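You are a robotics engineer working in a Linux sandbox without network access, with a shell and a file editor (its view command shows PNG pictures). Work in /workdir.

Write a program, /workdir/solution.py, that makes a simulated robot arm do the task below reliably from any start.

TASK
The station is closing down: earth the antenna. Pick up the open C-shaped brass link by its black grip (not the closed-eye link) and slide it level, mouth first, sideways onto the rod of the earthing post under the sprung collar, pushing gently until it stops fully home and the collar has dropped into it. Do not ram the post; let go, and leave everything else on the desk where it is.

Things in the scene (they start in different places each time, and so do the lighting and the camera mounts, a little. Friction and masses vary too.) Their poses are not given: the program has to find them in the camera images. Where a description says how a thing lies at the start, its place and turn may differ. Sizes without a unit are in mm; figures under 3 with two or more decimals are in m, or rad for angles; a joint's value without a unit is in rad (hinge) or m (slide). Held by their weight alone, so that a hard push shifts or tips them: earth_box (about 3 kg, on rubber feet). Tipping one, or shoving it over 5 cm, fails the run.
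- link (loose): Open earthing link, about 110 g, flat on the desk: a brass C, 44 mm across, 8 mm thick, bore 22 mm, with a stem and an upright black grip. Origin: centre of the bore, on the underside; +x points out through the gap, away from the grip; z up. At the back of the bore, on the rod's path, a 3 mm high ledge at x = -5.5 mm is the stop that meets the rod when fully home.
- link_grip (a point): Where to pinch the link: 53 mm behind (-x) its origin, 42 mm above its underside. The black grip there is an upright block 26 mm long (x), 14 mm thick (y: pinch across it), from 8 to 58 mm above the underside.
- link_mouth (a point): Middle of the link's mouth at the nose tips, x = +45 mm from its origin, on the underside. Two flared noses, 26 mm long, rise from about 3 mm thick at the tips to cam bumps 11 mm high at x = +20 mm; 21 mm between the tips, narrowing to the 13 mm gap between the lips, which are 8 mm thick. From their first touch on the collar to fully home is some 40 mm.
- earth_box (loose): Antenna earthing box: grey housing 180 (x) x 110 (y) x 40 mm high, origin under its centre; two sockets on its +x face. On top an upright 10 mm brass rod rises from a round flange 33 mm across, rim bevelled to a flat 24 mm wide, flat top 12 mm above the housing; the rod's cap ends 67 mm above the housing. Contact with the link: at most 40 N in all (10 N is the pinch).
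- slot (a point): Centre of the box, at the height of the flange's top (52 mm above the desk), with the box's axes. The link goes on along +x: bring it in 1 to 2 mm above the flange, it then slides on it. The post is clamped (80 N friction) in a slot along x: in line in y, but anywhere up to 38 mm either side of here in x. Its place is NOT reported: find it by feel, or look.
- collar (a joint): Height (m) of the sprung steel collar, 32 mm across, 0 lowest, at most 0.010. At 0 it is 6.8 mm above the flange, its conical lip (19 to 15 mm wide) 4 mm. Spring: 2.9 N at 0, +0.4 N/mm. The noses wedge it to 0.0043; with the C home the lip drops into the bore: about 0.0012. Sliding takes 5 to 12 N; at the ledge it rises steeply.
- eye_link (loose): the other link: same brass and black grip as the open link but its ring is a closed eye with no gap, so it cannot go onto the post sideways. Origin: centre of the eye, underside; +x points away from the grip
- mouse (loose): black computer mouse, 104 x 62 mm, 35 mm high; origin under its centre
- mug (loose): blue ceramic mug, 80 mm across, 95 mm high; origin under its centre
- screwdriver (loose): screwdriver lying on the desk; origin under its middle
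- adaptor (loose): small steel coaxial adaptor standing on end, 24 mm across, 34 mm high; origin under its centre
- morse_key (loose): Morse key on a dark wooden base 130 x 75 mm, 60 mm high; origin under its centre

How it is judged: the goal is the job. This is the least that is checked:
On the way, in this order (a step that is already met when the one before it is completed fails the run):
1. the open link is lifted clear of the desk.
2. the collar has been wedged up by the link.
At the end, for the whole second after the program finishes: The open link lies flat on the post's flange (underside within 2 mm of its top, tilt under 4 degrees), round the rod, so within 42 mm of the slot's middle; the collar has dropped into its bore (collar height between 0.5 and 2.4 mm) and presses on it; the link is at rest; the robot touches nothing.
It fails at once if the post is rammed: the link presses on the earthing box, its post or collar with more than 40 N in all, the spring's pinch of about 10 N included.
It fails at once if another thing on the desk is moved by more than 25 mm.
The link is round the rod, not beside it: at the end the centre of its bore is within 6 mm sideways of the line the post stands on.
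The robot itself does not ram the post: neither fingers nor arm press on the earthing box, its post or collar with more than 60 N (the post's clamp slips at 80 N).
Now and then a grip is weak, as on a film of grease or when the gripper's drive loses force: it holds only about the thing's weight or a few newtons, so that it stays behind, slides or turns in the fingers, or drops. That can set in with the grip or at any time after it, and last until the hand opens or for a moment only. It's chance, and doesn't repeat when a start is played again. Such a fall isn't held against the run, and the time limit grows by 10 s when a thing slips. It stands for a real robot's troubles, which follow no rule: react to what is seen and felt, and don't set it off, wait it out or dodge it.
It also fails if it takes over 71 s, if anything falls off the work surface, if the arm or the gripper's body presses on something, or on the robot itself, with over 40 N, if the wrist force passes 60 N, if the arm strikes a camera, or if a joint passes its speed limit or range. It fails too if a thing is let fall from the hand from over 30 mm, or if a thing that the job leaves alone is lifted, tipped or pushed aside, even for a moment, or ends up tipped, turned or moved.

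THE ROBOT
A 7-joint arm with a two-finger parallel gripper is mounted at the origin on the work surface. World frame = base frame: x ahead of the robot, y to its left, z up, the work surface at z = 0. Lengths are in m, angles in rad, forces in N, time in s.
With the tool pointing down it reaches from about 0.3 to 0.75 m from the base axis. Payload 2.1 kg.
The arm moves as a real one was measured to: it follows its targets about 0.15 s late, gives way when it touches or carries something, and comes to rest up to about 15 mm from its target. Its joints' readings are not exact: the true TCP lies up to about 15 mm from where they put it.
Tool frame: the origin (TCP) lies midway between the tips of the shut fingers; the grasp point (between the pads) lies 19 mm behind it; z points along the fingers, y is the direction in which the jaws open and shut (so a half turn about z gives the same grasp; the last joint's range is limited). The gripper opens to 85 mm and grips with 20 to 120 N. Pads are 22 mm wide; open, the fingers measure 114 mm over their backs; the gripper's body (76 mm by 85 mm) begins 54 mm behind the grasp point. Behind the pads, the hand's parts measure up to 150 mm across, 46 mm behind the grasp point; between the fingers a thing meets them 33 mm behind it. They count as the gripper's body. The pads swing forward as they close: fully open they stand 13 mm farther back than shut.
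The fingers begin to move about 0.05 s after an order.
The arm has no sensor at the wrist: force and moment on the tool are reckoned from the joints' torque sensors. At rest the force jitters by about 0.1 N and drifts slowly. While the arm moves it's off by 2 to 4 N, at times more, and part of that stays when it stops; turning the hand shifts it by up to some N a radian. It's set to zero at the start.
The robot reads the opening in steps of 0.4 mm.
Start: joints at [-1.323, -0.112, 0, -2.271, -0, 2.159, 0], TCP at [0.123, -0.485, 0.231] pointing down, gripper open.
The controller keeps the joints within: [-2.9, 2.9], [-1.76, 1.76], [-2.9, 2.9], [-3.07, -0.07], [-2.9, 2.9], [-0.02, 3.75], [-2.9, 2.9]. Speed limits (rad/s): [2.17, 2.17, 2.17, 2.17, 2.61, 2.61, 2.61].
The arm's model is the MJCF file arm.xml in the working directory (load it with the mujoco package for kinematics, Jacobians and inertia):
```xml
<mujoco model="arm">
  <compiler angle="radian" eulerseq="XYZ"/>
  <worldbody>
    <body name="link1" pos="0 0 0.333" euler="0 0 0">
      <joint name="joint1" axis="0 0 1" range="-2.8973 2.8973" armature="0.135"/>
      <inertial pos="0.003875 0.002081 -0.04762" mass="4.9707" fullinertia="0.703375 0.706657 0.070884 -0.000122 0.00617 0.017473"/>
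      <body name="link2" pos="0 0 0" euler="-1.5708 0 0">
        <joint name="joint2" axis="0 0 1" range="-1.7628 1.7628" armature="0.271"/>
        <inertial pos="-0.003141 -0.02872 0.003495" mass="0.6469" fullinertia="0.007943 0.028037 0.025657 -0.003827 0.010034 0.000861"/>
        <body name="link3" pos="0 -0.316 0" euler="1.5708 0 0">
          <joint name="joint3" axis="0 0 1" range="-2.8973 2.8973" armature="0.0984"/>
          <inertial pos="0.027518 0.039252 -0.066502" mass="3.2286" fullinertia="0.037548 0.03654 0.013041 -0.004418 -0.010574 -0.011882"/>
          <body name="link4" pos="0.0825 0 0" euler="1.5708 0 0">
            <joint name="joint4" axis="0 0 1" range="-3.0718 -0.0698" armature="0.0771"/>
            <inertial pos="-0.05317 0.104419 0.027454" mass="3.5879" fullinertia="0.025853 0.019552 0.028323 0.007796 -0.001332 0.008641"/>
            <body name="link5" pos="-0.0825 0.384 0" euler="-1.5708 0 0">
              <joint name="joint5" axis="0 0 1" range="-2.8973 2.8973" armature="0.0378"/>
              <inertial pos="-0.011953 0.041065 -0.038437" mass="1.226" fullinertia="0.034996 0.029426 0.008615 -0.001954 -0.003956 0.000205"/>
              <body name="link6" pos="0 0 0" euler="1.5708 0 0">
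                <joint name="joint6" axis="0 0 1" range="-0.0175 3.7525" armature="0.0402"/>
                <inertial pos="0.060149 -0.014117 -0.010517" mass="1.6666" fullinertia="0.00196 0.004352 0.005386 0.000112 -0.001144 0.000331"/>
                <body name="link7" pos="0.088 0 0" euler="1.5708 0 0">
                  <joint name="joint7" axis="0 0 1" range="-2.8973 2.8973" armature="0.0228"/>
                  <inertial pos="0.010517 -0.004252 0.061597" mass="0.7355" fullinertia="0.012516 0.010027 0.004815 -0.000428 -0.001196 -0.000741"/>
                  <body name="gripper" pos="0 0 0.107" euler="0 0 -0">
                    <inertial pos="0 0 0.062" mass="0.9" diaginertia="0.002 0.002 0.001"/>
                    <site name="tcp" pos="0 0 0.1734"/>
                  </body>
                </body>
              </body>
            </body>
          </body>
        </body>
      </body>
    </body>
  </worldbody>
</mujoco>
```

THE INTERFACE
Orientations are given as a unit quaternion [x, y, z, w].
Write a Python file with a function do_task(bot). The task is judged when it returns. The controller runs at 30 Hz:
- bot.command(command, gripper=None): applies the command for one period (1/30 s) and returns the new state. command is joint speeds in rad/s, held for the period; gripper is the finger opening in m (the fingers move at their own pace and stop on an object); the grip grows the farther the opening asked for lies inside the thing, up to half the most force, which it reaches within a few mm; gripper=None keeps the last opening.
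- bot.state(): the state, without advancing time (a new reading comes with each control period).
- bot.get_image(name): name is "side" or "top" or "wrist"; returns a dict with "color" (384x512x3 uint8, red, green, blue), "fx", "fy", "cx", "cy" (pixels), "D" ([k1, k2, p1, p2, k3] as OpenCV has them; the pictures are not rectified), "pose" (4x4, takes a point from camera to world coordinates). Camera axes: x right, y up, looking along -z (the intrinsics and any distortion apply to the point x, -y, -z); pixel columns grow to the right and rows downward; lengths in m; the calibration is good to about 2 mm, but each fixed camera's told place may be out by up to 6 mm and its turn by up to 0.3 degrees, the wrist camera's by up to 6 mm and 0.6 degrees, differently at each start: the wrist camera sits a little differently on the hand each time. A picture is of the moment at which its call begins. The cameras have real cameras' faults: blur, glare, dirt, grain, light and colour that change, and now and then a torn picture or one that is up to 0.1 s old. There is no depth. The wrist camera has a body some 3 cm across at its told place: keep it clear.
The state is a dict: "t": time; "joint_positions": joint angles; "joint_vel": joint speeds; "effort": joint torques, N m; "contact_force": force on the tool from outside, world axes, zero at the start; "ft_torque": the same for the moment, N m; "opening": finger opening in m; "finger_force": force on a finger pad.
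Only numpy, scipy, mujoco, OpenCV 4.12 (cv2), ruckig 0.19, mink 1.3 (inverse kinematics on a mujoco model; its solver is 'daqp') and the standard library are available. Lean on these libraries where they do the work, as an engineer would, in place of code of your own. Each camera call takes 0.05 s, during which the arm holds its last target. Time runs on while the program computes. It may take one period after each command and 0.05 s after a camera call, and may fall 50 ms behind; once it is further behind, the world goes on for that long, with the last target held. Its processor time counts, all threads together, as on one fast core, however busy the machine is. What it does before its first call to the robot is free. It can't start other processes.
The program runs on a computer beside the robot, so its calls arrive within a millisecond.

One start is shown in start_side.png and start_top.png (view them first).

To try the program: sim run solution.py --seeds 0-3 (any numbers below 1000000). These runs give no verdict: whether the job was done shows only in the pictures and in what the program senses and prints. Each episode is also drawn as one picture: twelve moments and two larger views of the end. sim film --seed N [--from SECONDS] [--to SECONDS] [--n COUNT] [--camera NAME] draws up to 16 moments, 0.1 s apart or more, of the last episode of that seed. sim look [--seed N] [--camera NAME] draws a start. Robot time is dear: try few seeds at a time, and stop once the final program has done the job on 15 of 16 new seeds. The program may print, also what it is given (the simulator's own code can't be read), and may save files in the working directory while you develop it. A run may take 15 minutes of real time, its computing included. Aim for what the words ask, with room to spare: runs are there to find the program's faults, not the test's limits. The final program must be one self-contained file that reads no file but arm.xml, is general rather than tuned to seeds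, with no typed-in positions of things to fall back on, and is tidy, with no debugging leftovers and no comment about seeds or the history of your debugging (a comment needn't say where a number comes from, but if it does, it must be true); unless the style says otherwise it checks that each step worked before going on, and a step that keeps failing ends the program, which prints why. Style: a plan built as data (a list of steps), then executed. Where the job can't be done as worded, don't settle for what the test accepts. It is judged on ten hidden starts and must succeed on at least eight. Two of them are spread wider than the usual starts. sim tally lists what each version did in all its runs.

View /workdir/start_side.png

View /workdir/start_top.png

```bash
cd /workdir; ls -la; sim --help; sim run --help; sim look --help; sim film --help; nproc; python -V
```

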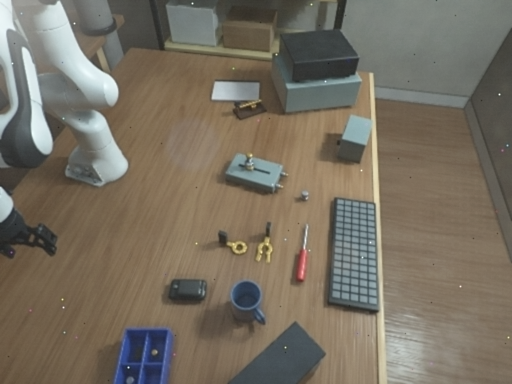

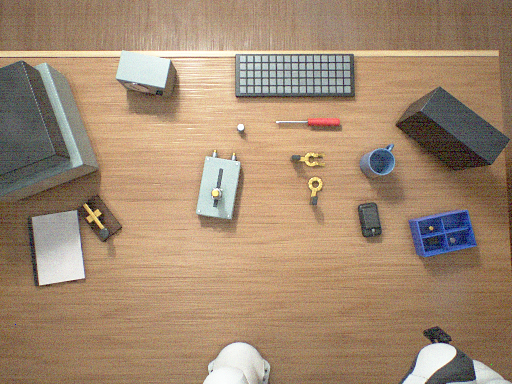

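```text
total 672
drwxr-xr-x  3 agent agent   4096 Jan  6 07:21 .
drwxr-xr-x 23 root  root    4096 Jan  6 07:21 ..
-rw-r--r--  1 agent agent   2535 Jan  1  1970 arm.xml
drwxr-xr-x  2 agent agent   4096 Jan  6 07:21 pics
-rw-r--r--  1 agent agent 238380 Jan  1  1970 start_side.png
-rw-r--r--  1 agent agent 427456 Jan  1  1970 start_top.png
usage: sim [-h] {run,look,film,tally} ...

positional arguments:
  {run,look,film,tally}

options:
  -h, --help            show this help message and exit
usage: sim run [-h] [--seeds SEEDS] [--film] program

positional arguments:
  program

options:
  -h, --help     show this help message and exit
  --seeds SEEDS
  --film
usage: sim look [-h] [--seed SEED] [--camera CAMERA]

options:
  -h, --help       show this help message and exit
  --seed SEED
  --camera CAMERA
usage: sim film [-h] [--seed SEED] [--from START] [--to STOP] [--n N]
                [--camera CAMERA]

options:
  -h, --help       show this help message and exit
  --seed SEED
  --from START
  --to STOP
  --n N
  --camera CAMERA
4
Python 3.13.15
```

```bash
cd /workdir; cat arm.xml | head -5; for s in 0 1 2 3 4 5; do sim look --seed $s --camera top; done; sim look --seed 0 --camera wrist; sim look --seed 0; ls pics; sim tally
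```

```text
<mujoco model="arm">
  <compiler angle="radian" eulerseq="XYZ"/>
  <worldbody>
    <body name="link1" pos="0 0 0.333" euler="0 0 0">
      <joint name="joint1" axis="0 0 1" range="-2.8973 2.8973" armature="0.135"/>
picture: /workdir/pics/look_1.png
picture: /workdir/pics/look_2.png
picture: /workdir/pics/look_3.png
picture: /workdir/pics/look_4.png
picture: /workdir/pics/look_5.png
picture: /workdir/pics/look_6.png
picture: /workdir/pics/look_7.png
picture: /workdir/pics/look_8.png
look_1.png
look_2.png
look_3.png
look_4.png
look_5.png
look_6.png
look_7.png
look_8.png
no runs yet
```

```bash
cd /workdir; for s in 6 7 8 9 10 11; do sim look --seed $s --camera top; done; python -c "
import cv2,numpy as np
ims=[cv2.imread(f'pics/look_{i}.png') for i in [1,2,3,4,5,6,9,10,11,12,13,14]]
print([i.shape for i in ims])
cv2.imwrite('m.png',np.vstack([np.hstack(ims[i:i+3]) for i in range(0,12,3)]))"
```

View /workdir/m.png

View /workdir/pics/look_7.png

```text
picture: /workdir/pics/look_9.png
picture: /workdir/pics/look_10.png
picture: /workdir/pics/look_11.png
picture: /workdir/pics/look_12.png
picture: /workdir/pics/look_13.png
picture: /workdir/pics/look_14.png
[(384, 512, 3), (384, 512, 3), (384, 512, 3), (384, 512, 3), (384, 512, 3), (384, 512, 3), (384, 512, 3), (384, 512, 3), (384, 512, 3), (384, 512, 3), (384, 512, 3), (384, 512, 3)]
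```

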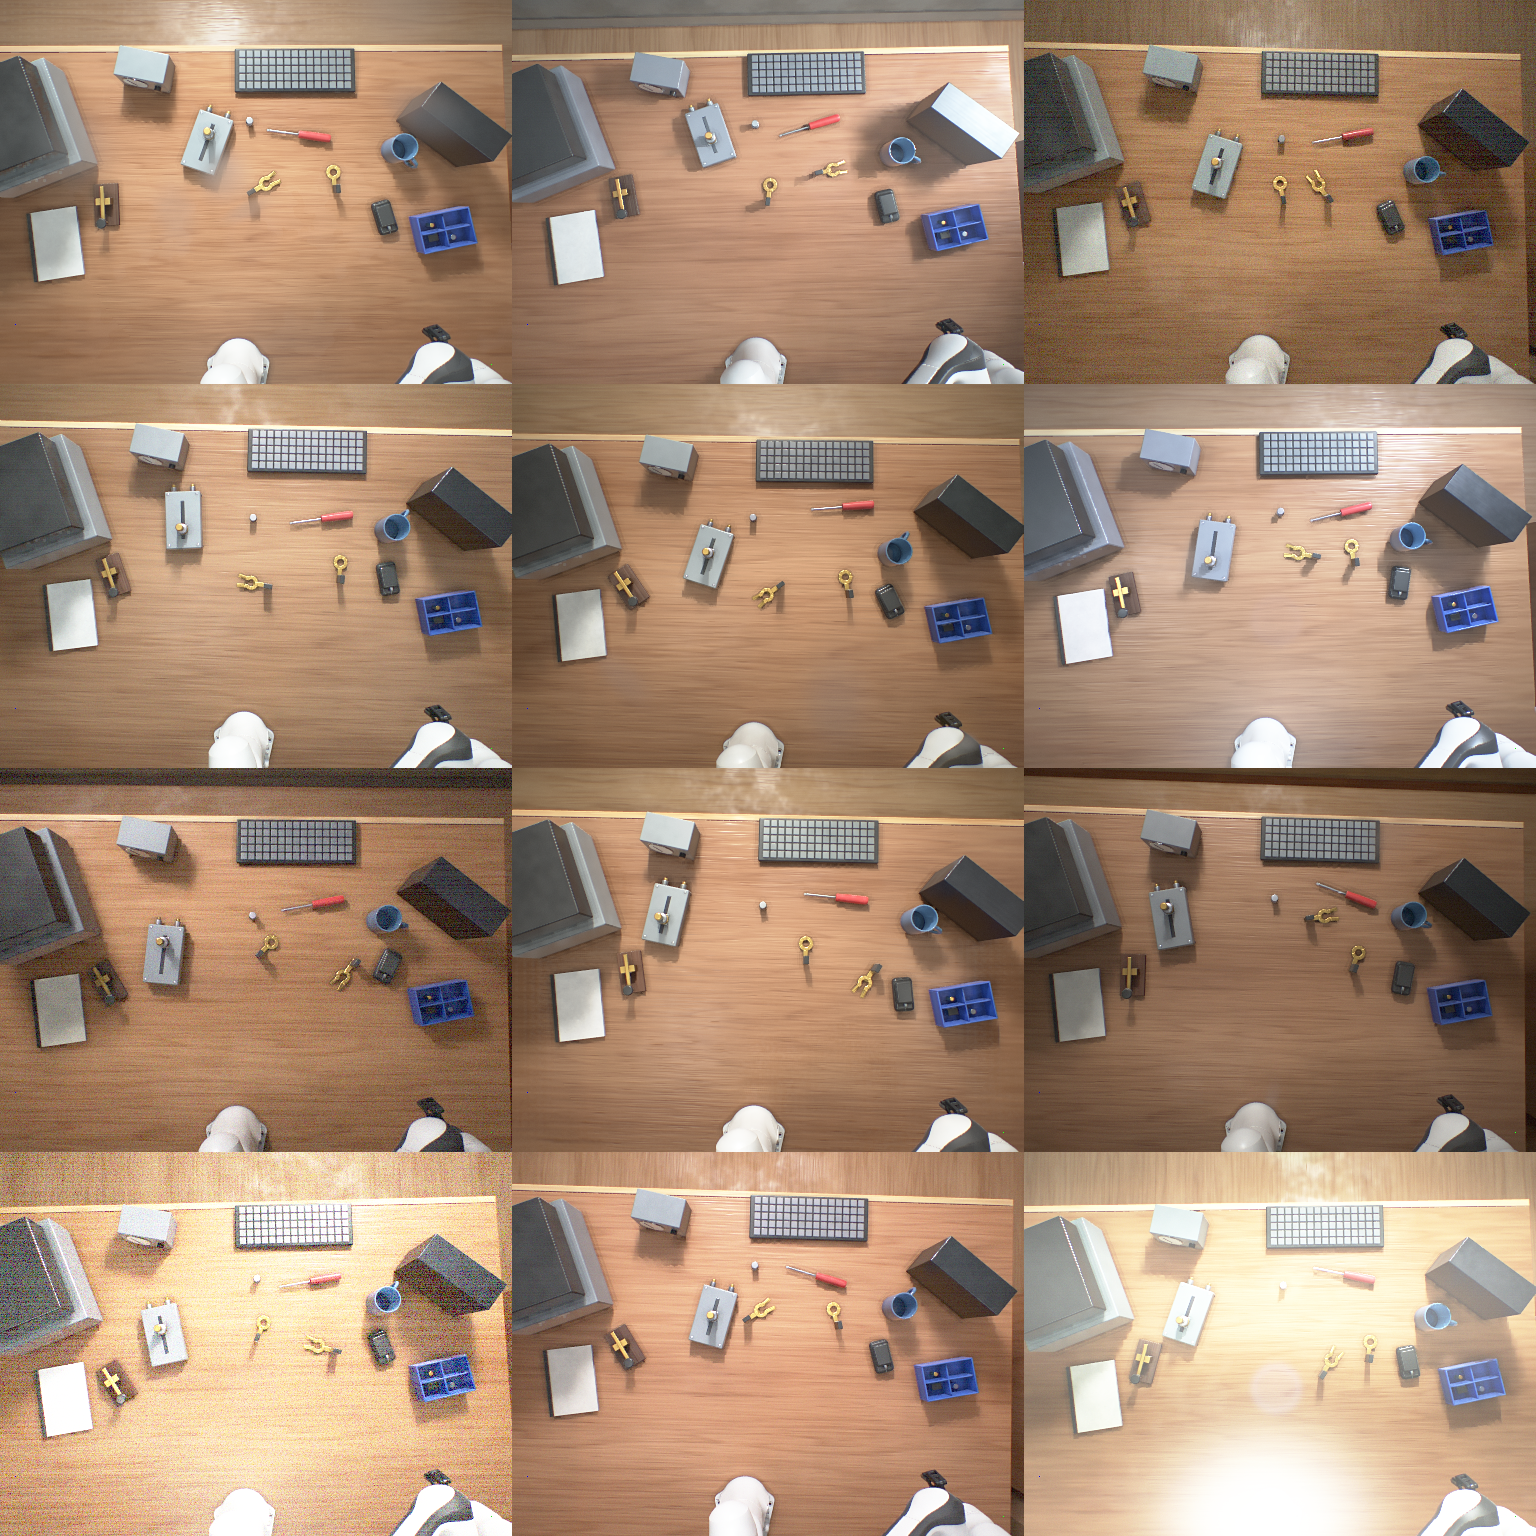

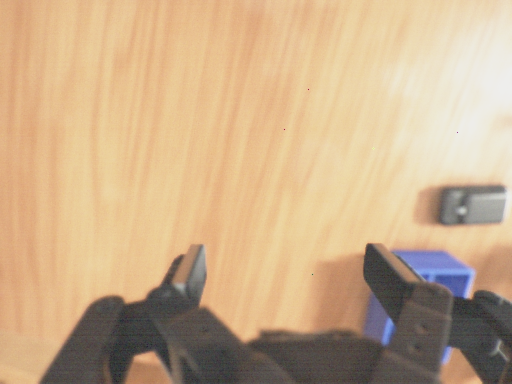

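```bash
cd /workdir; mkdir -p dev data; cat > dev/probe.py <<'E'
import numpy as np, pickle, time, mujoco, os
def do_task(bot):
    np.set_printoptions(precision=4,suppress=True)
    s=bot.state(); print(s)
    m=mujoco.MjModel.from_xml_path('arm.xml'); d=mujoco.MjData(m); d.qpos[:]=s['joint_positions']; mujoco.mj_kinematics(m,d)
    T=np.eye(4); T[:3,:3]=d.site_xmat[0].reshape(3,3); T[:3,3]=d.site_xpos[0]; print(T)
    out={}
    for n in ['top','side','wrist']:
        im=bot.get_image(n); out[n]=im
        print(n,{k:v for k,v in im.items() if k!='color'})
    print(np.linalg.inv(T)@out['wrist']['pose'])
    k=len(os.listdir('data')); pickle.dump(out,open(f'data/probe{k}.pkl','wb'))
E
sim run dev/probe.py --seeds 0-1; ls data pics
```

```text
seed 0: ran (1.45 s)
  peaks (forces smoothed over 0.04 s; joint_speed as a share of its limit): {'wrist_N': 0.06, 'joint_speed': 0.0}
  printed:
    {'t': 0.0, 'joint_positions': array([-1.323 , -0.11  ,  0.    , -2.2703, -0.    ,  2.1591,  0.    ]), 'joint_vel': array([-0.0008, -0.0006, -0.0004, -0.0004,  0.0006,  0.0016, -0.0001]), 'effort': array([ -0.0143, -26.6092,  -0.107 ,  22.5274,   0.5774,   2.4761,
            -0.0938]), 'contact_force': array([0., 0., 0.]), 'ft_torque': array([-0.0022, -0.0014, -0.0033]), 'finger_force': 0.0, 'opening': 0.08557000000000001}
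    [[ 0.2453 -0.9695 -0.0003  0.1226]
     [-0.9695 -0.2453  0.0012 -0.4847]
     [-0.0012 -0.     -1.      0.2307]
     [ 0.      0.      0.      1.    ]]
    top {'fx': 391.672, 'fy': 391.672, 'cx': 253.02800000000002, 'cy': 173.652, 'D': array([0., 0., 0., 0., 0.]), 'pose': array([[-0.0074,  0.9977, -0.067 ,  0.4951],
           [-1.    , -0.0072,  0.0025, -0.0436],
           [ 0.0021,  0.067 ,  0.9977,  1.226 ],
           [ 0.    ,  0.    ,  0.    ,  1.    ]])}
    side {'fx': 350.6773333333333, 'fy': 350.6773333333333, 'cx': 255.5, 'cy': 191.5, 'D': array([-0.05,  0.06,  0.  ,  0.  ,  0.  ]), 'pose': array([[ 0.9792, -0.1561,  0.1298,  0.7206],
           [ 0.2029,  0.7341, -0.648 , -0.7804],
           [ 0.0059,  0.6608,  0.7505,  0.9158],
           [ 0.    ,  0.    ,  0.    ,  1.    ]])}
    wrist {'fx': 266.9866666666667, 'fy': 270.7733333333333, 'cx': 255.5, 'cy': 191.5, 'D': array([-0.0428, -0.001 ,  0.    ,  0.    ,  0.    ]), 'pose': array([[ 0.9696, -0.235 , -0.0679,  0.0932],
           [ 0.2446,  0.9311,  0.2705, -0.4202],
           [-0.0004, -0.2789,  0.9603,  0.3726],
           [ 0.    ,  0.    ,  0.    ,  1.    ]])}
    [[ 0.0007 -0.96   -0.2801 -0.07  ]
     [-1.     -0.0005 -0.0005  0.0127]
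     [ 0.0004  0.2801 -0.96   -0.1419]
     [ 0.      0.      0.      1.    ]]
seed 1: ran (1.45 s)
  peaks (forces smoothed over 0.04 s; joint_speed as a share of its limit): {'wrist_N': 0.06, 'joint_speed': 0.0}
  printed:
    {'t': 0.0, 'joint_positions': array([-1.323 , -0.1099,  0.    , -2.2703,  0.    ,  2.1592, -0.    ]), 'joint_vel': array([-0.0006, -0.0003,  0.0009,  0.0002,  0.0007,  0.0011,  0.0001]), 'effort': array([ -0.0123, -26.594 ,  -0.0997,  22.5455,   0.5909,   2.482 ,
            -0.094 ]), 'contact_force': array([0., 0., 0.]), 'ft_torque': array([ 0.0032, -0.0074,  0.0022]), 'finger_force': 0.0, 'opening': 0.08557000000000001}
    [[ 0.2453 -0.9695 -0.0003  0.1226]
     [-0.9695 -0.2453  0.0012 -0.4848]
     [-0.0012 -0.     -1.      0.2307]
     [ 0.      0.      0.      1.    ]]
    top {'fx': 391.672, 'fy': 391.672, 'cx': 253.02800000000002, 'cy': 173.652, 'D': array([0., 0., 0., 0., 0.]), 'pose': array([[-0.0201,  0.9968, -0.0767,  0.4776],
           [-0.9998, -0.0203, -0.0008, -0.0331],
           [-0.0024,  0.0767,  0.9971,  1.247 ],
           [ 0.    ,  0.    ,  0.    ,  1.    ]])}
    side {'fx': 350.6773333333333, 'fy': 350.6773333333333, 'cx': 255.5, 'cy': 191.5, 'D': array([-0.05,  0.06,  0.  ,  0.  ,  0.  ]), 'pose': array([[ 0.9841, -0.1215,  0.1293,  0.7202],
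           [ 0.1765,  0.7481, -0.6396, -0.7661],
           [-0.019 ,  0.6523,  0.7577,  0.9302],
           [ 0.    ,  0.    ,  0.    ,  1.    ]])}
    wrist {'fx': 266.9866666666667, 'fy': 270.7733333333333, 'cx': 255.5, 'cy': 191.5, 'D': array([-0.0428, -0.001 ,  0.    ,  0.    ,  0.    ]), 'pose': array([[ 0.9696, -0.235 , -0.0679,  0.0932],
           [ 0.2446,  0.9311,  0.2705, -0.4202],
           [-0.0004, -0.2789,  0.9603,  0.3726],
           [ 0.    ,  0.    ,  0.    ,  1.    ]])}
    [[ 0.0007 -0.96   -0.2801 -0.07  ]
     [-1.     -0.0005 -0.0005  0.0127]
     [ 0.0004  0.2801 -0.96   -0.1419]
     [ 0.      0.      0.      1.    ]]
2 run
data:
probe0.pkl
probe1.pkl

pics:
look_1.png
look_10.png
look_11.png
look_12.png
look_13.png
look_14.png
look_2.png
look_3.png
look_4.png
look_5.png
look_6.png
look_7.png
look_8.png
look_9.png
```

```bash
cd /workdir; cat > dev/ik.py <<'E'
import numpy as np, mujoco, mink, time
np.set_printoptions(precision=2,suppress=True,linewidth=150)
m=mujoco.MjModel.from_xml_path('arm.xml')
m.jnt_range[6]=[-2.7,2.7]
cfg=mink.Configuration(m)
task=mink.FrameTask('tcp','site',1.0,0.5,lm_damping=1e-3)
post=mink.PostureTask(m,cost=1e-2)
lim=[mink.ConfigurationLimit(m)]
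def R(yaw):
    x=-np.array([np.cos(yaw),np.sin(yaw),0]); z=np.array([0,0,-1.]); return np.c_[x,np.cross(z,x),z]
def ik(p,yaw,q0):
    cfg.update(q0); task.set_target(mink.SE3.from_rotation_and_translation(mink.SO3.from_matrix(R(yaw)),np.array(p)))
    for i in range(200):
        post.set_target(cfg.q)
        v=mink.solve_ik(cfg,[task,post],1.0,'daqp',limits=lim); v*=min(1,0.2/(abs(v).max()+1e-12)); cfg.integrate_inplace(v,1.0)
        e=task.compute_error(cfg)
        if np.linalg.norm(e)<1e-5: break
    return cfg.q.copy(),np.linalg.norm(e),i
for r in [0.35,0.45,0.55,0.65]:
  for z in [0.03,0.08,0.18]:
    for yaw in [0,0.2]:
      for s in [1,-1]:
        t=time.time(); q,e,i=ik([r,0,z],yaw,np.array([0,0.3,0,-2.2,0,2.5,2.6*s])); print(r,z,yaw,s,q,round(e,4),i,round(time.time()-t,3))
E
python dev/ik.py
```

```text
0.35 0.03 0 1 [ 1.8   0.22 -1.65 -2.85  0.63  2.76  2.7 ] 0.0 10 0.005
0.35 0.03 0 -1 [-1.8   0.22  1.65 -2.85 -0.63  2.76 -2.7 ] 0.0 10 0.003
0.35 0.03 0.2 1 [ 1.9   0.14 -1.78 -2.87  0.44  2.81  2.64] 0.0 11 0.003
0.35 0.03 0.2 -1 [-1.76  0.39  1.54 -2.81 -0.92  2.64 -2.7 ] 0.0 10 0.003
0.35 0.08 0 1 [ 2.16  0.45 -2.   -2.84  0.73  2.5   2.63] 0.0 12 0.003
0.35 0.08 0 -1 [-2.16  0.45  2.   -2.84 -0.73  2.5  -2.63] 0.0 12 0.004
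0.35 0.08 0.2 1 [ 2.18  0.43 -2.03 -2.84  0.7   2.52  2.45] 0.0 13 0.004
0.35 0.08 0.2 -1 [-2.03  0.6   1.85 -2.81 -0.92  2.39 -2.7 ] 0.0 12 0.003
0.35 0.18 0 1 [ 2.2   0.83 -2.19 -2.74  0.75  2.04  2.56] 0.0 13 0.003
0.35 0.18 0 -1 [-2.2   0.83  2.19 -2.74 -0.75  2.04 -2.56] 0.0 13 0.003
0.35 0.18 0.2 1 [-0.45 -0.56  0.47 -2.78  0.32  2.25  2.7 ] 0.0 12 0.002
0.35 0.18 0.2 -1 [-2.12  0.92  2.12 -2.73 -0.83  1.97 -2.7 ] 0.0 13 0.007
0.45 0.03 0 1 [ 1.08  0.34 -0.99 -2.53  0.62  2.64  2.7 ] 0.0 7 0.002
0.45 0.03 0 -1 [-1.08  0.34  0.99 -2.53 -0.62  2.64 -2.7 ] 0.0 7 0.002
0.45 0.03 0.2 1 [ 0.73  0.22 -0.68 -2.56  0.34  2.71  2.7 ] 0.0 5 0.001
0.45 0.03 0.2 -1 [-1.3   0.54  1.19 -2.5  -0.92  2.5  -2.7 ] 0.0 8 0.002
0.45 0.08 0 1 [ 1.5   0.36 -1.43 -2.53  0.62  2.49  2.7 ] 0.0 9 0.002
0.45 0.08 0 -1 [-1.5   0.36  1.43 -2.53 -0.62  2.49 -2.7 ] 0.0 9 0.002
0.45 0.08 0.2 1 [ 1.4   0.18 -1.36 -2.55  0.34  2.57  2.7 ] 0.0 8 0.003
0.45 0.08 0.2 -1 [-1.54  0.63  1.48 -2.5  -0.92  2.32 -2.7 ] 0.0 10 0.003
0.45 0.18 0 1 [ 1.9   0.52 -1.93 -2.46  0.6   2.17  2.7 ] 0.0 12 0.003
0.45 0.18 0 -1 [-1.9   0.52  1.93 -2.46 -0.6   2.17 -2.7 ] 0.0 12 0.003
0.45 0.18 0.2 1 [ 2.    0.42 -2.01 -2.47  0.49  2.22  2.58] 0.0 11 0.003
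0.45 0.18 0.2 -1 [-1.74  0.81  1.83 -2.43 -0.87  1.98 -2.7 ] 0.0 11 0.002
0.55 0.03 0 1 [ 0.82  0.55 -0.8  -2.19  0.65  2.48  2.7 ] 0.0 5 0.002
0.55 0.03 0 -1 [-0.82  0.55  0.8  -2.19 -0.65  2.48 -2.7 ] 0.0 5 0.002
0.55 0.03 0.2 1 [ 0.5   0.43 -0.48 -2.21  0.36  2.56  2.69] 0.0 4 0.001
0.55 0.03 0.2 -1 [-1.09  0.79  1.1  -2.15 -0.99  2.28 -2.7 ] 0.0 8 0.002
0.55 0.08 0 1 [ 1.02  0.52 -1.03 -2.18  0.65  2.36  2.7 ] 0.0 6 0.002
0.55 0.08 0 -1 [-1.02  0.52  1.03 -2.18 -0.65  2.36 -2.7 ] 0.0 6 0.002
0.55 0.08 0.2 1 [ 0.69  0.35 -0.69 -2.21  0.35  2.45  2.7 ] 0.0 4 0.001
0.55 0.08 0.2 -1 [-1.22  0.82  1.29 -2.15 -0.99  2.14 -2.7 ] 0.0 8 0.002
0.55 0.18 0 1 [ 1.34  0.54 -1.44 -2.12  0.64  2.1   2.7 ] 0.0 9 0.002
0.55 0.18 0 -1 [-1.34  0.54  1.44 -2.12 -0.64  2.1  -2.7 ] 0.0 9 0.003
0.55 0.18 0.2 1 [ 1.2   0.29 -1.25 -2.15  0.34  2.21  2.7 ] 0.0 7 0.002
0.55 0.18 0.2 -1 [-1.36  0.91  1.59 -2.08 -0.97  1.86 -2.7 ] 0.0 10 0.003
0.65 0.03 0 1 [ 0.71  0.82 -0.8  -1.78  0.75  2.26  2.7 ] 0.0 6 0.002
0.65 0.03 0 -1 [-0.71  0.82  0.8  -1.78 -0.75  2.26 -2.7 ] 0.0 6 0.002
0.65 0.03 0.2 1 [ 0.4   0.66 -0.44 -1.81  0.39  2.38  2.7 ] 0.0 4 0.001
0.65 0.03 0.2 -1 [-0.98  1.23  1.27 -1.73 -1.27  1.91 -2.7 ] 0.0 9 0.002
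0.65 0.08 0 1 [ 0.8   0.78 -0.93 -1.78  0.75  2.16  2.7 ] 0.0 6 0.003
0.65 0.08 0 -1 [-0.8   0.78  0.93 -1.78 -0.75  2.16 -2.7 ] 0.0 6 0.002
0.65 0.08 0.2 1 [ 0.49  0.59 -0.55 -1.81  0.4   2.29  2.7 ] 0.0 4 0.002
0.65 0.08 0.2 -1 [-1.02  1.24  1.39 -1.73 -1.27  1.79 -2.7 ] 0.0 10 0.002
0.65 0.18 0 1 [ 0.94  0.76 -1.19 -1.71  0.75  1.94  2.7 ] 0.0 7 0.002
0.65 0.18 0 -1 [-0.94  0.76  1.19 -1.71 -0.75  1.94 -2.7 ] 0.0 7 0.002
0.65 0.18 0.2 1 [ 0.67  0.51 -0.79 -1.74  0.4   2.08  2.69] 0.0 5 0.002
0.65 0.18 0.2 -1 [-1.04  1.3   1.63 -1.66 -1.29  1.53 -2.7 ] 0.0 11 0.003
```

```bash
cd /workdir; cat > dev/explore.py <<'E'
import numpy as np, pickle, mujoco, mink, ruckig
DT=1/30
m=mujoco.MjModel.from_xml_path('arm.xml'); d=mujoco.MjData(m)
m.jnt_range[6]=[-2.78,2.78]
cfg=mink.Configuration(m); task=mink.FrameTask('tcp','site',1.0,0.5,lm_damping=1e-3); post=mink.PostureTask(m,cost=1e-2); lim=[mink.ConfigurationLimit(m)]
def R(yaw):
    x=-np.array([np.cos(yaw),np.sin(yaw),0]); z=np.array([0,0,-1.]); return np.c_[x,np.cross(z,x),z]
def ik(p,yaw,q0):
    cfg.update(q0); task.set_target(mink.SE3.from_rotation_and_translation(mink.SO3.from_matrix(R(yaw)),np.array(p)))
    for i in range(100):
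        post.set_target(cfg.q)
        v=mink.solve_ik(cfg,[task,post],1.0,'daqp',limits=lim); v*=min(1,0.2/(abs(v).max()+1e-12)); cfg.integrate_inplace(v,1.0)
        if np.linalg.norm(task.compute_error(cfg))<1e-5: break
    return cfg.q.copy()
def fk(q):
    d.qpos[:]=q; mujoco.mj_kinematics(m,d); T=np.eye(4); T[:3,:3]=d.site_xmat[0].reshape(3,3); T[:3,3]=d.site_xpos[0]; return T
def back(im,u,v,z):
    r=im['pose'][:3,:3]@np.array([(u-im['cx'])/im['fx'],-(v-im['cy'])/im['fy'],-1]); o=im['pose'][:3,3]; return o+r*(z-o[2])/r[2]
def do_task(bot):
    log=[]; ims=[]
    S={'t':bot.state()['joint_positions'].copy(),'g':0.085}
    def step(q):
        s=bot.command((q-S['t'])/DT,S['g']); S['t']=q.copy(); log.append((q.copy(),s)); return s
    def hold(n):
        for _ in range(n): s=step(S['t'])
        return s
    def go(q):
        o=ruckig.Ruckig(7); i=ruckig.InputParameter(7); tr=ruckig.Trajectory(7)
        i.current_position=S['t']; i.target_position=q; i.max_velocity=[1.3]*4+[1.8]*3; i.max_acceleration=[3]*7; i.max_jerk=[15]*7; i.synchronization=ruckig.Synchronization.Phase
        o.calculate(i,tr)
        for t in np.arange(DT,tr.duration+DT,DT): step(np.array(tr.at_time(min(t,tr.duration))[0]))
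    def line(p0,p1,yaw,T):
        n=int(T*30)
        for k in range(1,n+1): step(ik(p0+(p1-p0)*k/n,yaw,S['t']))
    def snap(tag):
        im=bot.get_image('wrist'); s=bot.state(); ims.append((tag,im,s)); print(tag,round(s['t'],2),np.round((fk(s['joint_positions'])-fk(S['t']))[:3,3]*1e3,1),np.round(s['joint_positions']-S['t'],4),s['contact_force'].round(1))
    top=bot.get_image('top')
    b=back(top,266,183,0.008); g=back(top,252,194,0.058); yaw=np.arctan2(*(b-g)[[1,0]]); print(b,g,yaw)
    p=np.r_[g[:2],0.14]; q=ik(p,yaw,np.array([0,0.3,0,-2.2,0,2.5,-2.3])); S['g']=0.05
    go(q); hold(20); snap('link_hi')
    p1=np.r_[g[:2],0.08]; line(p,p1,yaw,1); hold(15); snap('link_lo')
    line(p1,p,yaw,.7)
    c=back(top,208,143,0.04); f=back(top,221,110,0.04); by=np.arctan2(*(f-c)[[1,0]]); print(c,by)
    u=np.array([np.cos(by),np.sin(by),0])
    p=np.r_[c[:2],0.17]-0.06*u; go(ik(p,by,np.array([0,0.3,0,-2.2,0,2.5,-2.6]))); hold(20); snap('box_hi')
    p1=np.r_[c[:2],0.14]-0.11*u; line(p,p1,by,1); hold(10); snap('box_mid')
    p=np.r_[c[:2],0.085]-0.11*u; line(p1,p,by,1); hold(10); snap('box_lo')
    line(p,p+0.04*u,by,2.5); hold(10); snap('box_in')
    pickle.dump((log,ims),open('data/explore.pkl','wb'))
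E
sim run dev/explore.py --seeds 0; python -c "
import pickle,cv2,numpy as np
log,ims=pickle.load(open('data/explore.pkl','rb'))
I=[cv2.resize(i[1]['color'][...,::-1],None,fx=1.5,fy=1.5,interpolation=cv2.INTER_CUBIC) for i in ims]
cv2.imwrite('m.png',np.vstack([np.hstack(I[i:i+2]) for i in (0,2,4)]))"
```

View /workdir/m.png

```text
seed 0: ran (13.78 s)
  peaks (forces smoothed over 0.04 s; joint_speed as a share of its limit): {'wrist_N': 2.51, 'joint_speed': 0.69}
  printed:
    [ 0.54744183 -0.08688825  0.008     ] [ 0.51281313 -0.04309941  0.058     ] -0.901683508125184
    link_hi 2.87 [-5.3  0.1  0.9] [-0.0149  0.0003  0.0146  0.0102 -0.0034 -0.0367  0.017 ] [-0.7 -6.7 -1.7]
    link_lo 4.42 [-5.4 -0.5 -1.1] [-0.0139  0.0024  0.013   0.0075 -0.0108 -0.0312  0.0202] [-0.3 -5.9 -0.3]
    [0.66943155 0.08999598 0.04      ] -0.37324699667761335
    box_hi 6.83 [-1.3  3.  -2.4] [ 0.0035 -0.008  -0.002  -0.022   0.0118  0.0275  0.0128] [ 0.9 -5.1 -0.7]
    box_mid 8.22 [-1.8  0.2 -3.1] [-0.0011  0.0198 -0.0011  0.0273  0.0126 -0.0389 -0.0299] [ 1.9 -5.9 -0.2]
    box_lo 9.6 [-5.7  0.9 -1.1] [-0.0053  0.0034  0.0048  0.009   0.0206 -0.0326 -0.0335] [ 1.  -6.6 -0.2]
    box_in 12.48 [-3.5  2.8 -0.6] [ 0.003  -0.0113 -0.0007 -0.0228  0.0138  0.0207  0.0039] [-0.4 -4.7 -0.4]
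seed 0 drawn, picture: /workdir/pics/film_3_0.png
1 run
```

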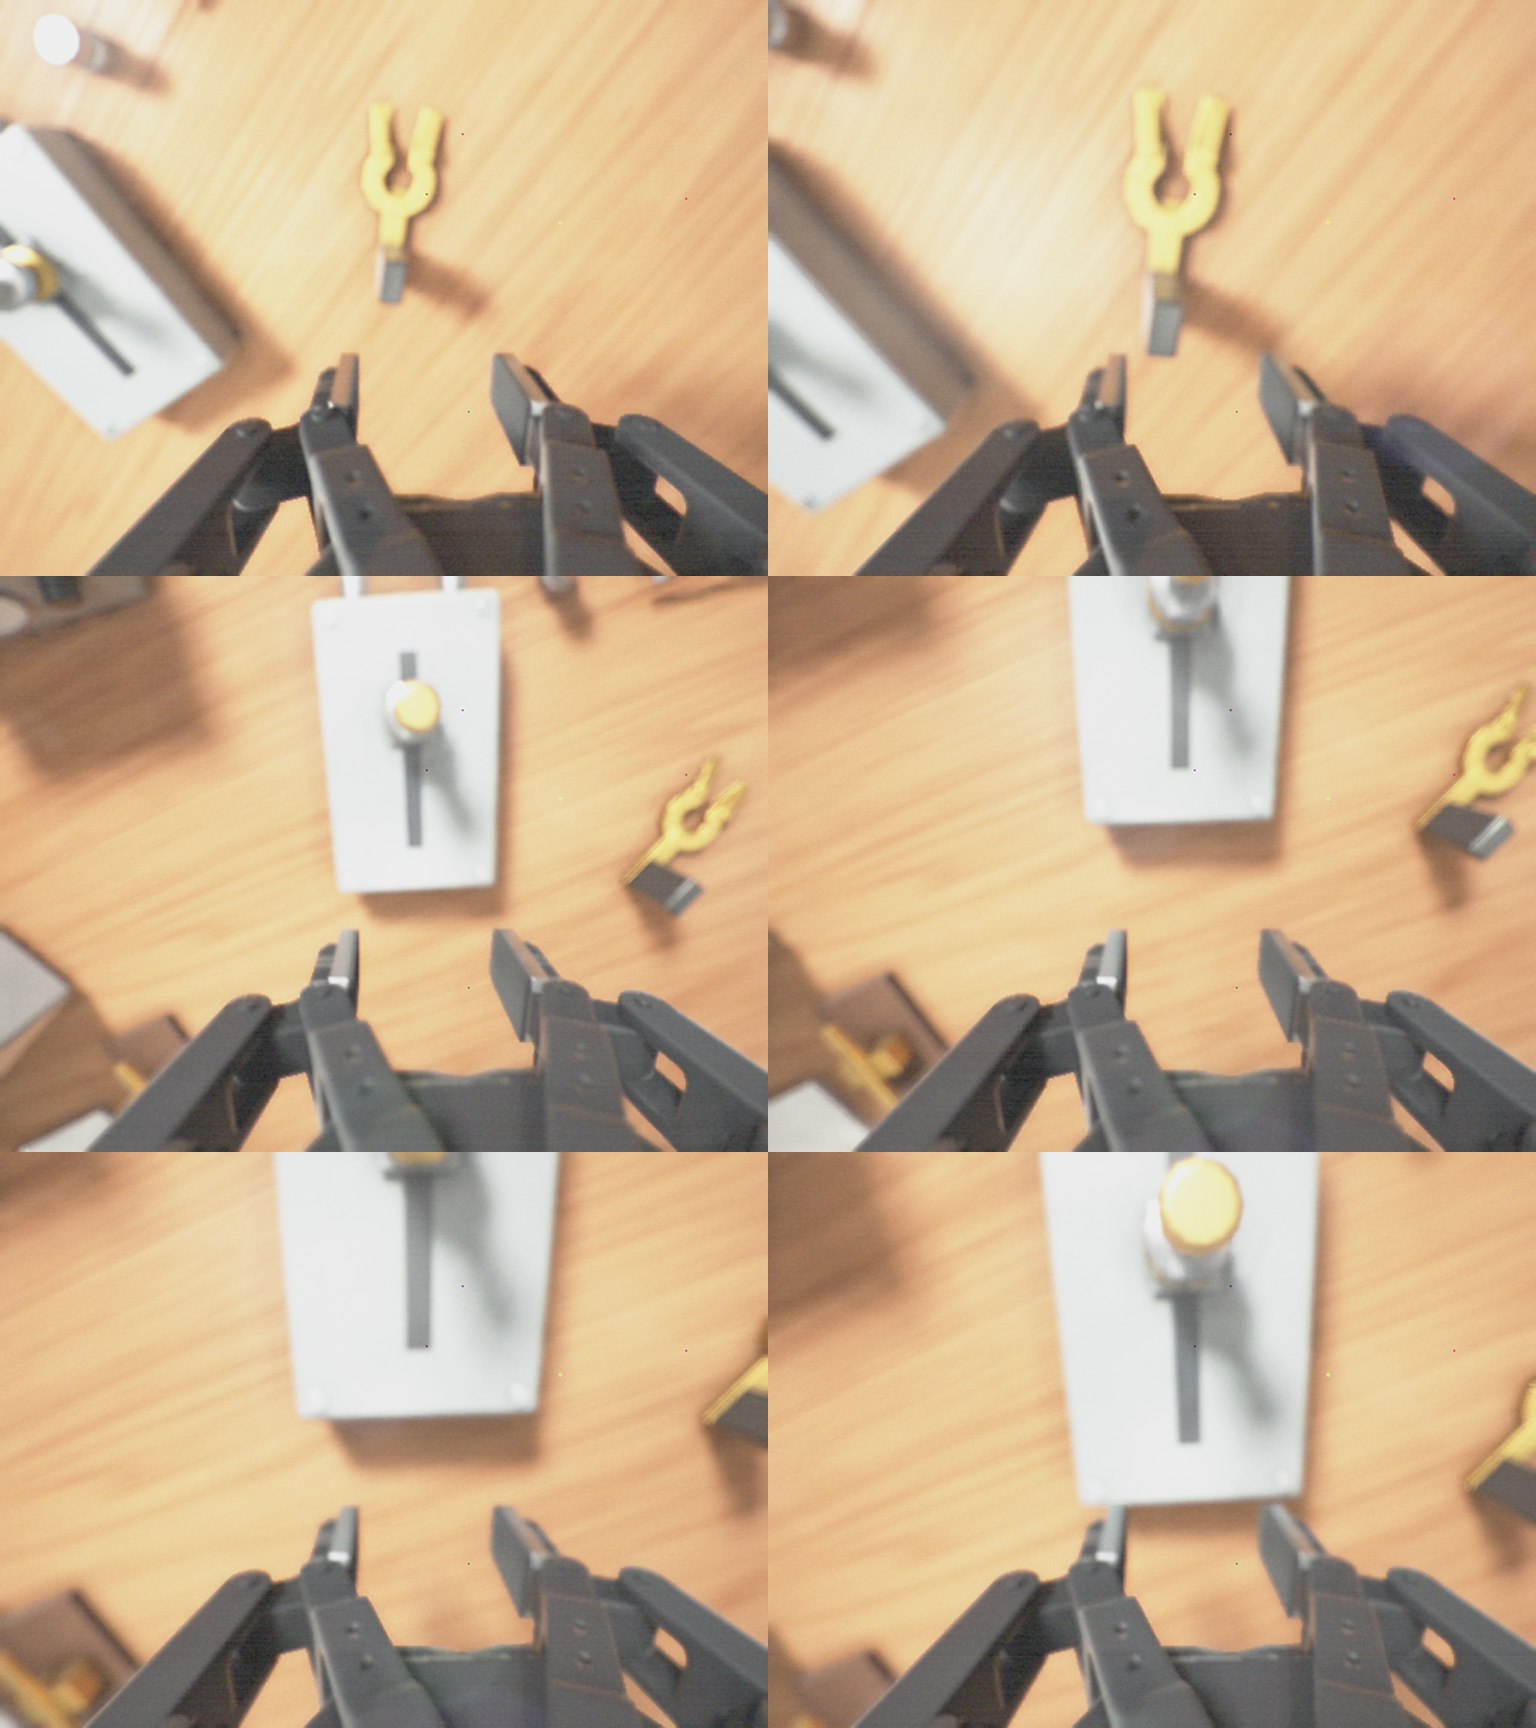

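```bash
cd /workdir; python -c "import matplotlib; print(matplotlib.__version__)"; cat > dev/plot.py <<'E'
import cv2,numpy as np
COL=[(200,0,0),(0,140,0),(0,0,220),(0,140,200),(160,0,160),(120,120,0),(0,0,0)]
def plot(t,panels,path,W=1500,H=200):
    out=[]
    for name,Y in panels:
        Y=np.asarray(Y,float); Y=Y.reshape(len(t),-1); im=np.full((H,W,3),255,np.uint8)
        lo,hi=np.nanmin(Y),np.nanmax(Y); hi+=1e-9
        X=60+(t-t[0])/(t[-1]-t[0])*(W-70)
        for s in range(int(np.ceil(t[0])),int(t[-1])+1):
            x=int(60+(s-t[0])/(t[-1]-t[0])*(W-70)); cv2.line(im,(x,0),(x,H),(230,230,230)); cv2.putText(im,str(s),(x,H-2),0,.35,(0,0,0))
        for v in np.linspace(lo,hi,5):
            y=int(H-12-(v-lo)/(hi-lo)*(H-24)); cv2.line(im,(60,y),(W,y),(230,230,230)); cv2.putText(im,f'{v:.3g}',(0,y+4),0,.4,(0,0,0))
        if lo<0<hi: y=int(H-12-(0-lo)/(hi-lo)*(H-24)); cv2.line(im,(60,y),(W,y),(150,150,150))
        for k in range(Y.shape[1]):
            ok=np.isfinite(Y[:,k]); cv2.polylines(im,[np.c_[X,H-12-(Y[:,k]-lo)/(hi-lo)*(H-24)][ok].astype(np.int32)],False,COL[k%7],1,cv2.LINE_AA)
        cv2.putText(im,name,(70,12),0,.45,(0,0,0)); out.append(im)
    cv2.imwrite(path,np.vstack(out))
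E
cat > dev/a1.py <<'E'
import pickle,numpy as np,mujoco,sys
sys.path.insert(0,'dev'); from plot import plot
np.set_printoptions(precision=3,suppress=True,linewidth=150)
log,ims=pickle.load(open('data/explore.pkl','rb'))
T=np.array([l[0] for l in log]); g=lambda k:np.array([l[1][k] for l in log]); t=g('t');q=g('joint_positions');v=g('joint_vel');e=g('effort')
m=mujoco.MjModel.from_xml_path('arm.xml'); d=mujoco.MjData(m)
G=[]
for a in q: d.qpos[:]=a; mujoco.mj_forward(m,d); G.append(d.qfrc_bias.copy())
G=np.array(G); vt=np.gradient(T,t,axis=0)
plot(t,[(f'j{j+1} err, 0.15*vt, .15*v',np.clip(np.c_[T[:,j]-q[:,j],.15*vt[:,j],.15*v[:,j]],-.08,.08)) for j in range(7)]+[('F',g('contact_force')),('eff-g',np.clip(e-G,-3,3))],'m.png')
print(np.diff(t)[:60])
for j in range(7):
    ok=abs(v[:,j])>0.02; a=np.gradient(v[:,j],t)
    A=np.c_[v[:,j],np.sign(v[:,j]),a,np.ones(len(t))][ok]; x=np.linalg.lstsq(A,(T-q)[ok,j],rcond=None)[0]; print(j,x,np.std(A@x-(T-q)[ok,j]))
E
python dev/a1.py
```

View /workdir/m.png

```text
[0.033 0.033 0.033 0.033 0.033 0.033 0.033 0.033 0.033 0.033 0.033 0.033 0.033 0.033 0.033 0.033 0.033 0.033 0.033 0.033 0.033 0.033 0.033 0.033
 0.033 0.033 0.033 0.033 0.033 0.033 0.033 0.033 0.033 0.033 0.033 0.033 0.033 0.033 0.033 0.033 0.033 0.033 0.033 0.033 0.033 0.033 0.033 0.033
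 0.033 0.033 0.033 0.033 0.033 0.033 0.033 0.033 0.033 0.033 0.033 0.033]
0 [0.163 0.001 0.01  0.001] 0.007141151399502645
1 [ 0.169  0.009  0.021 -0.005] 0.009919358173160536
2 [ 0.152  0.007  0.008 -0.015] 0.007738344576028331
3 [0.193 0.015 0.015 0.002] 0.008479636483890156
4 [ 0.142  0.007  0.014 -0.007] 0.00021667961278812783
5 [0.17  0.032 0.012 0.002] 0.005901551641080785
6 [0.211 0.021 0.013 0.005] 0.0033704733331630476
Traceback (most recent call last):
  File "<string>", line 1, in <module>
    import matplotlib; print(matplotlib.__version__)
    ^^^^^^^^^^^^^^^^^
ModuleNotFoundError: No module named 'matplotlib'
```

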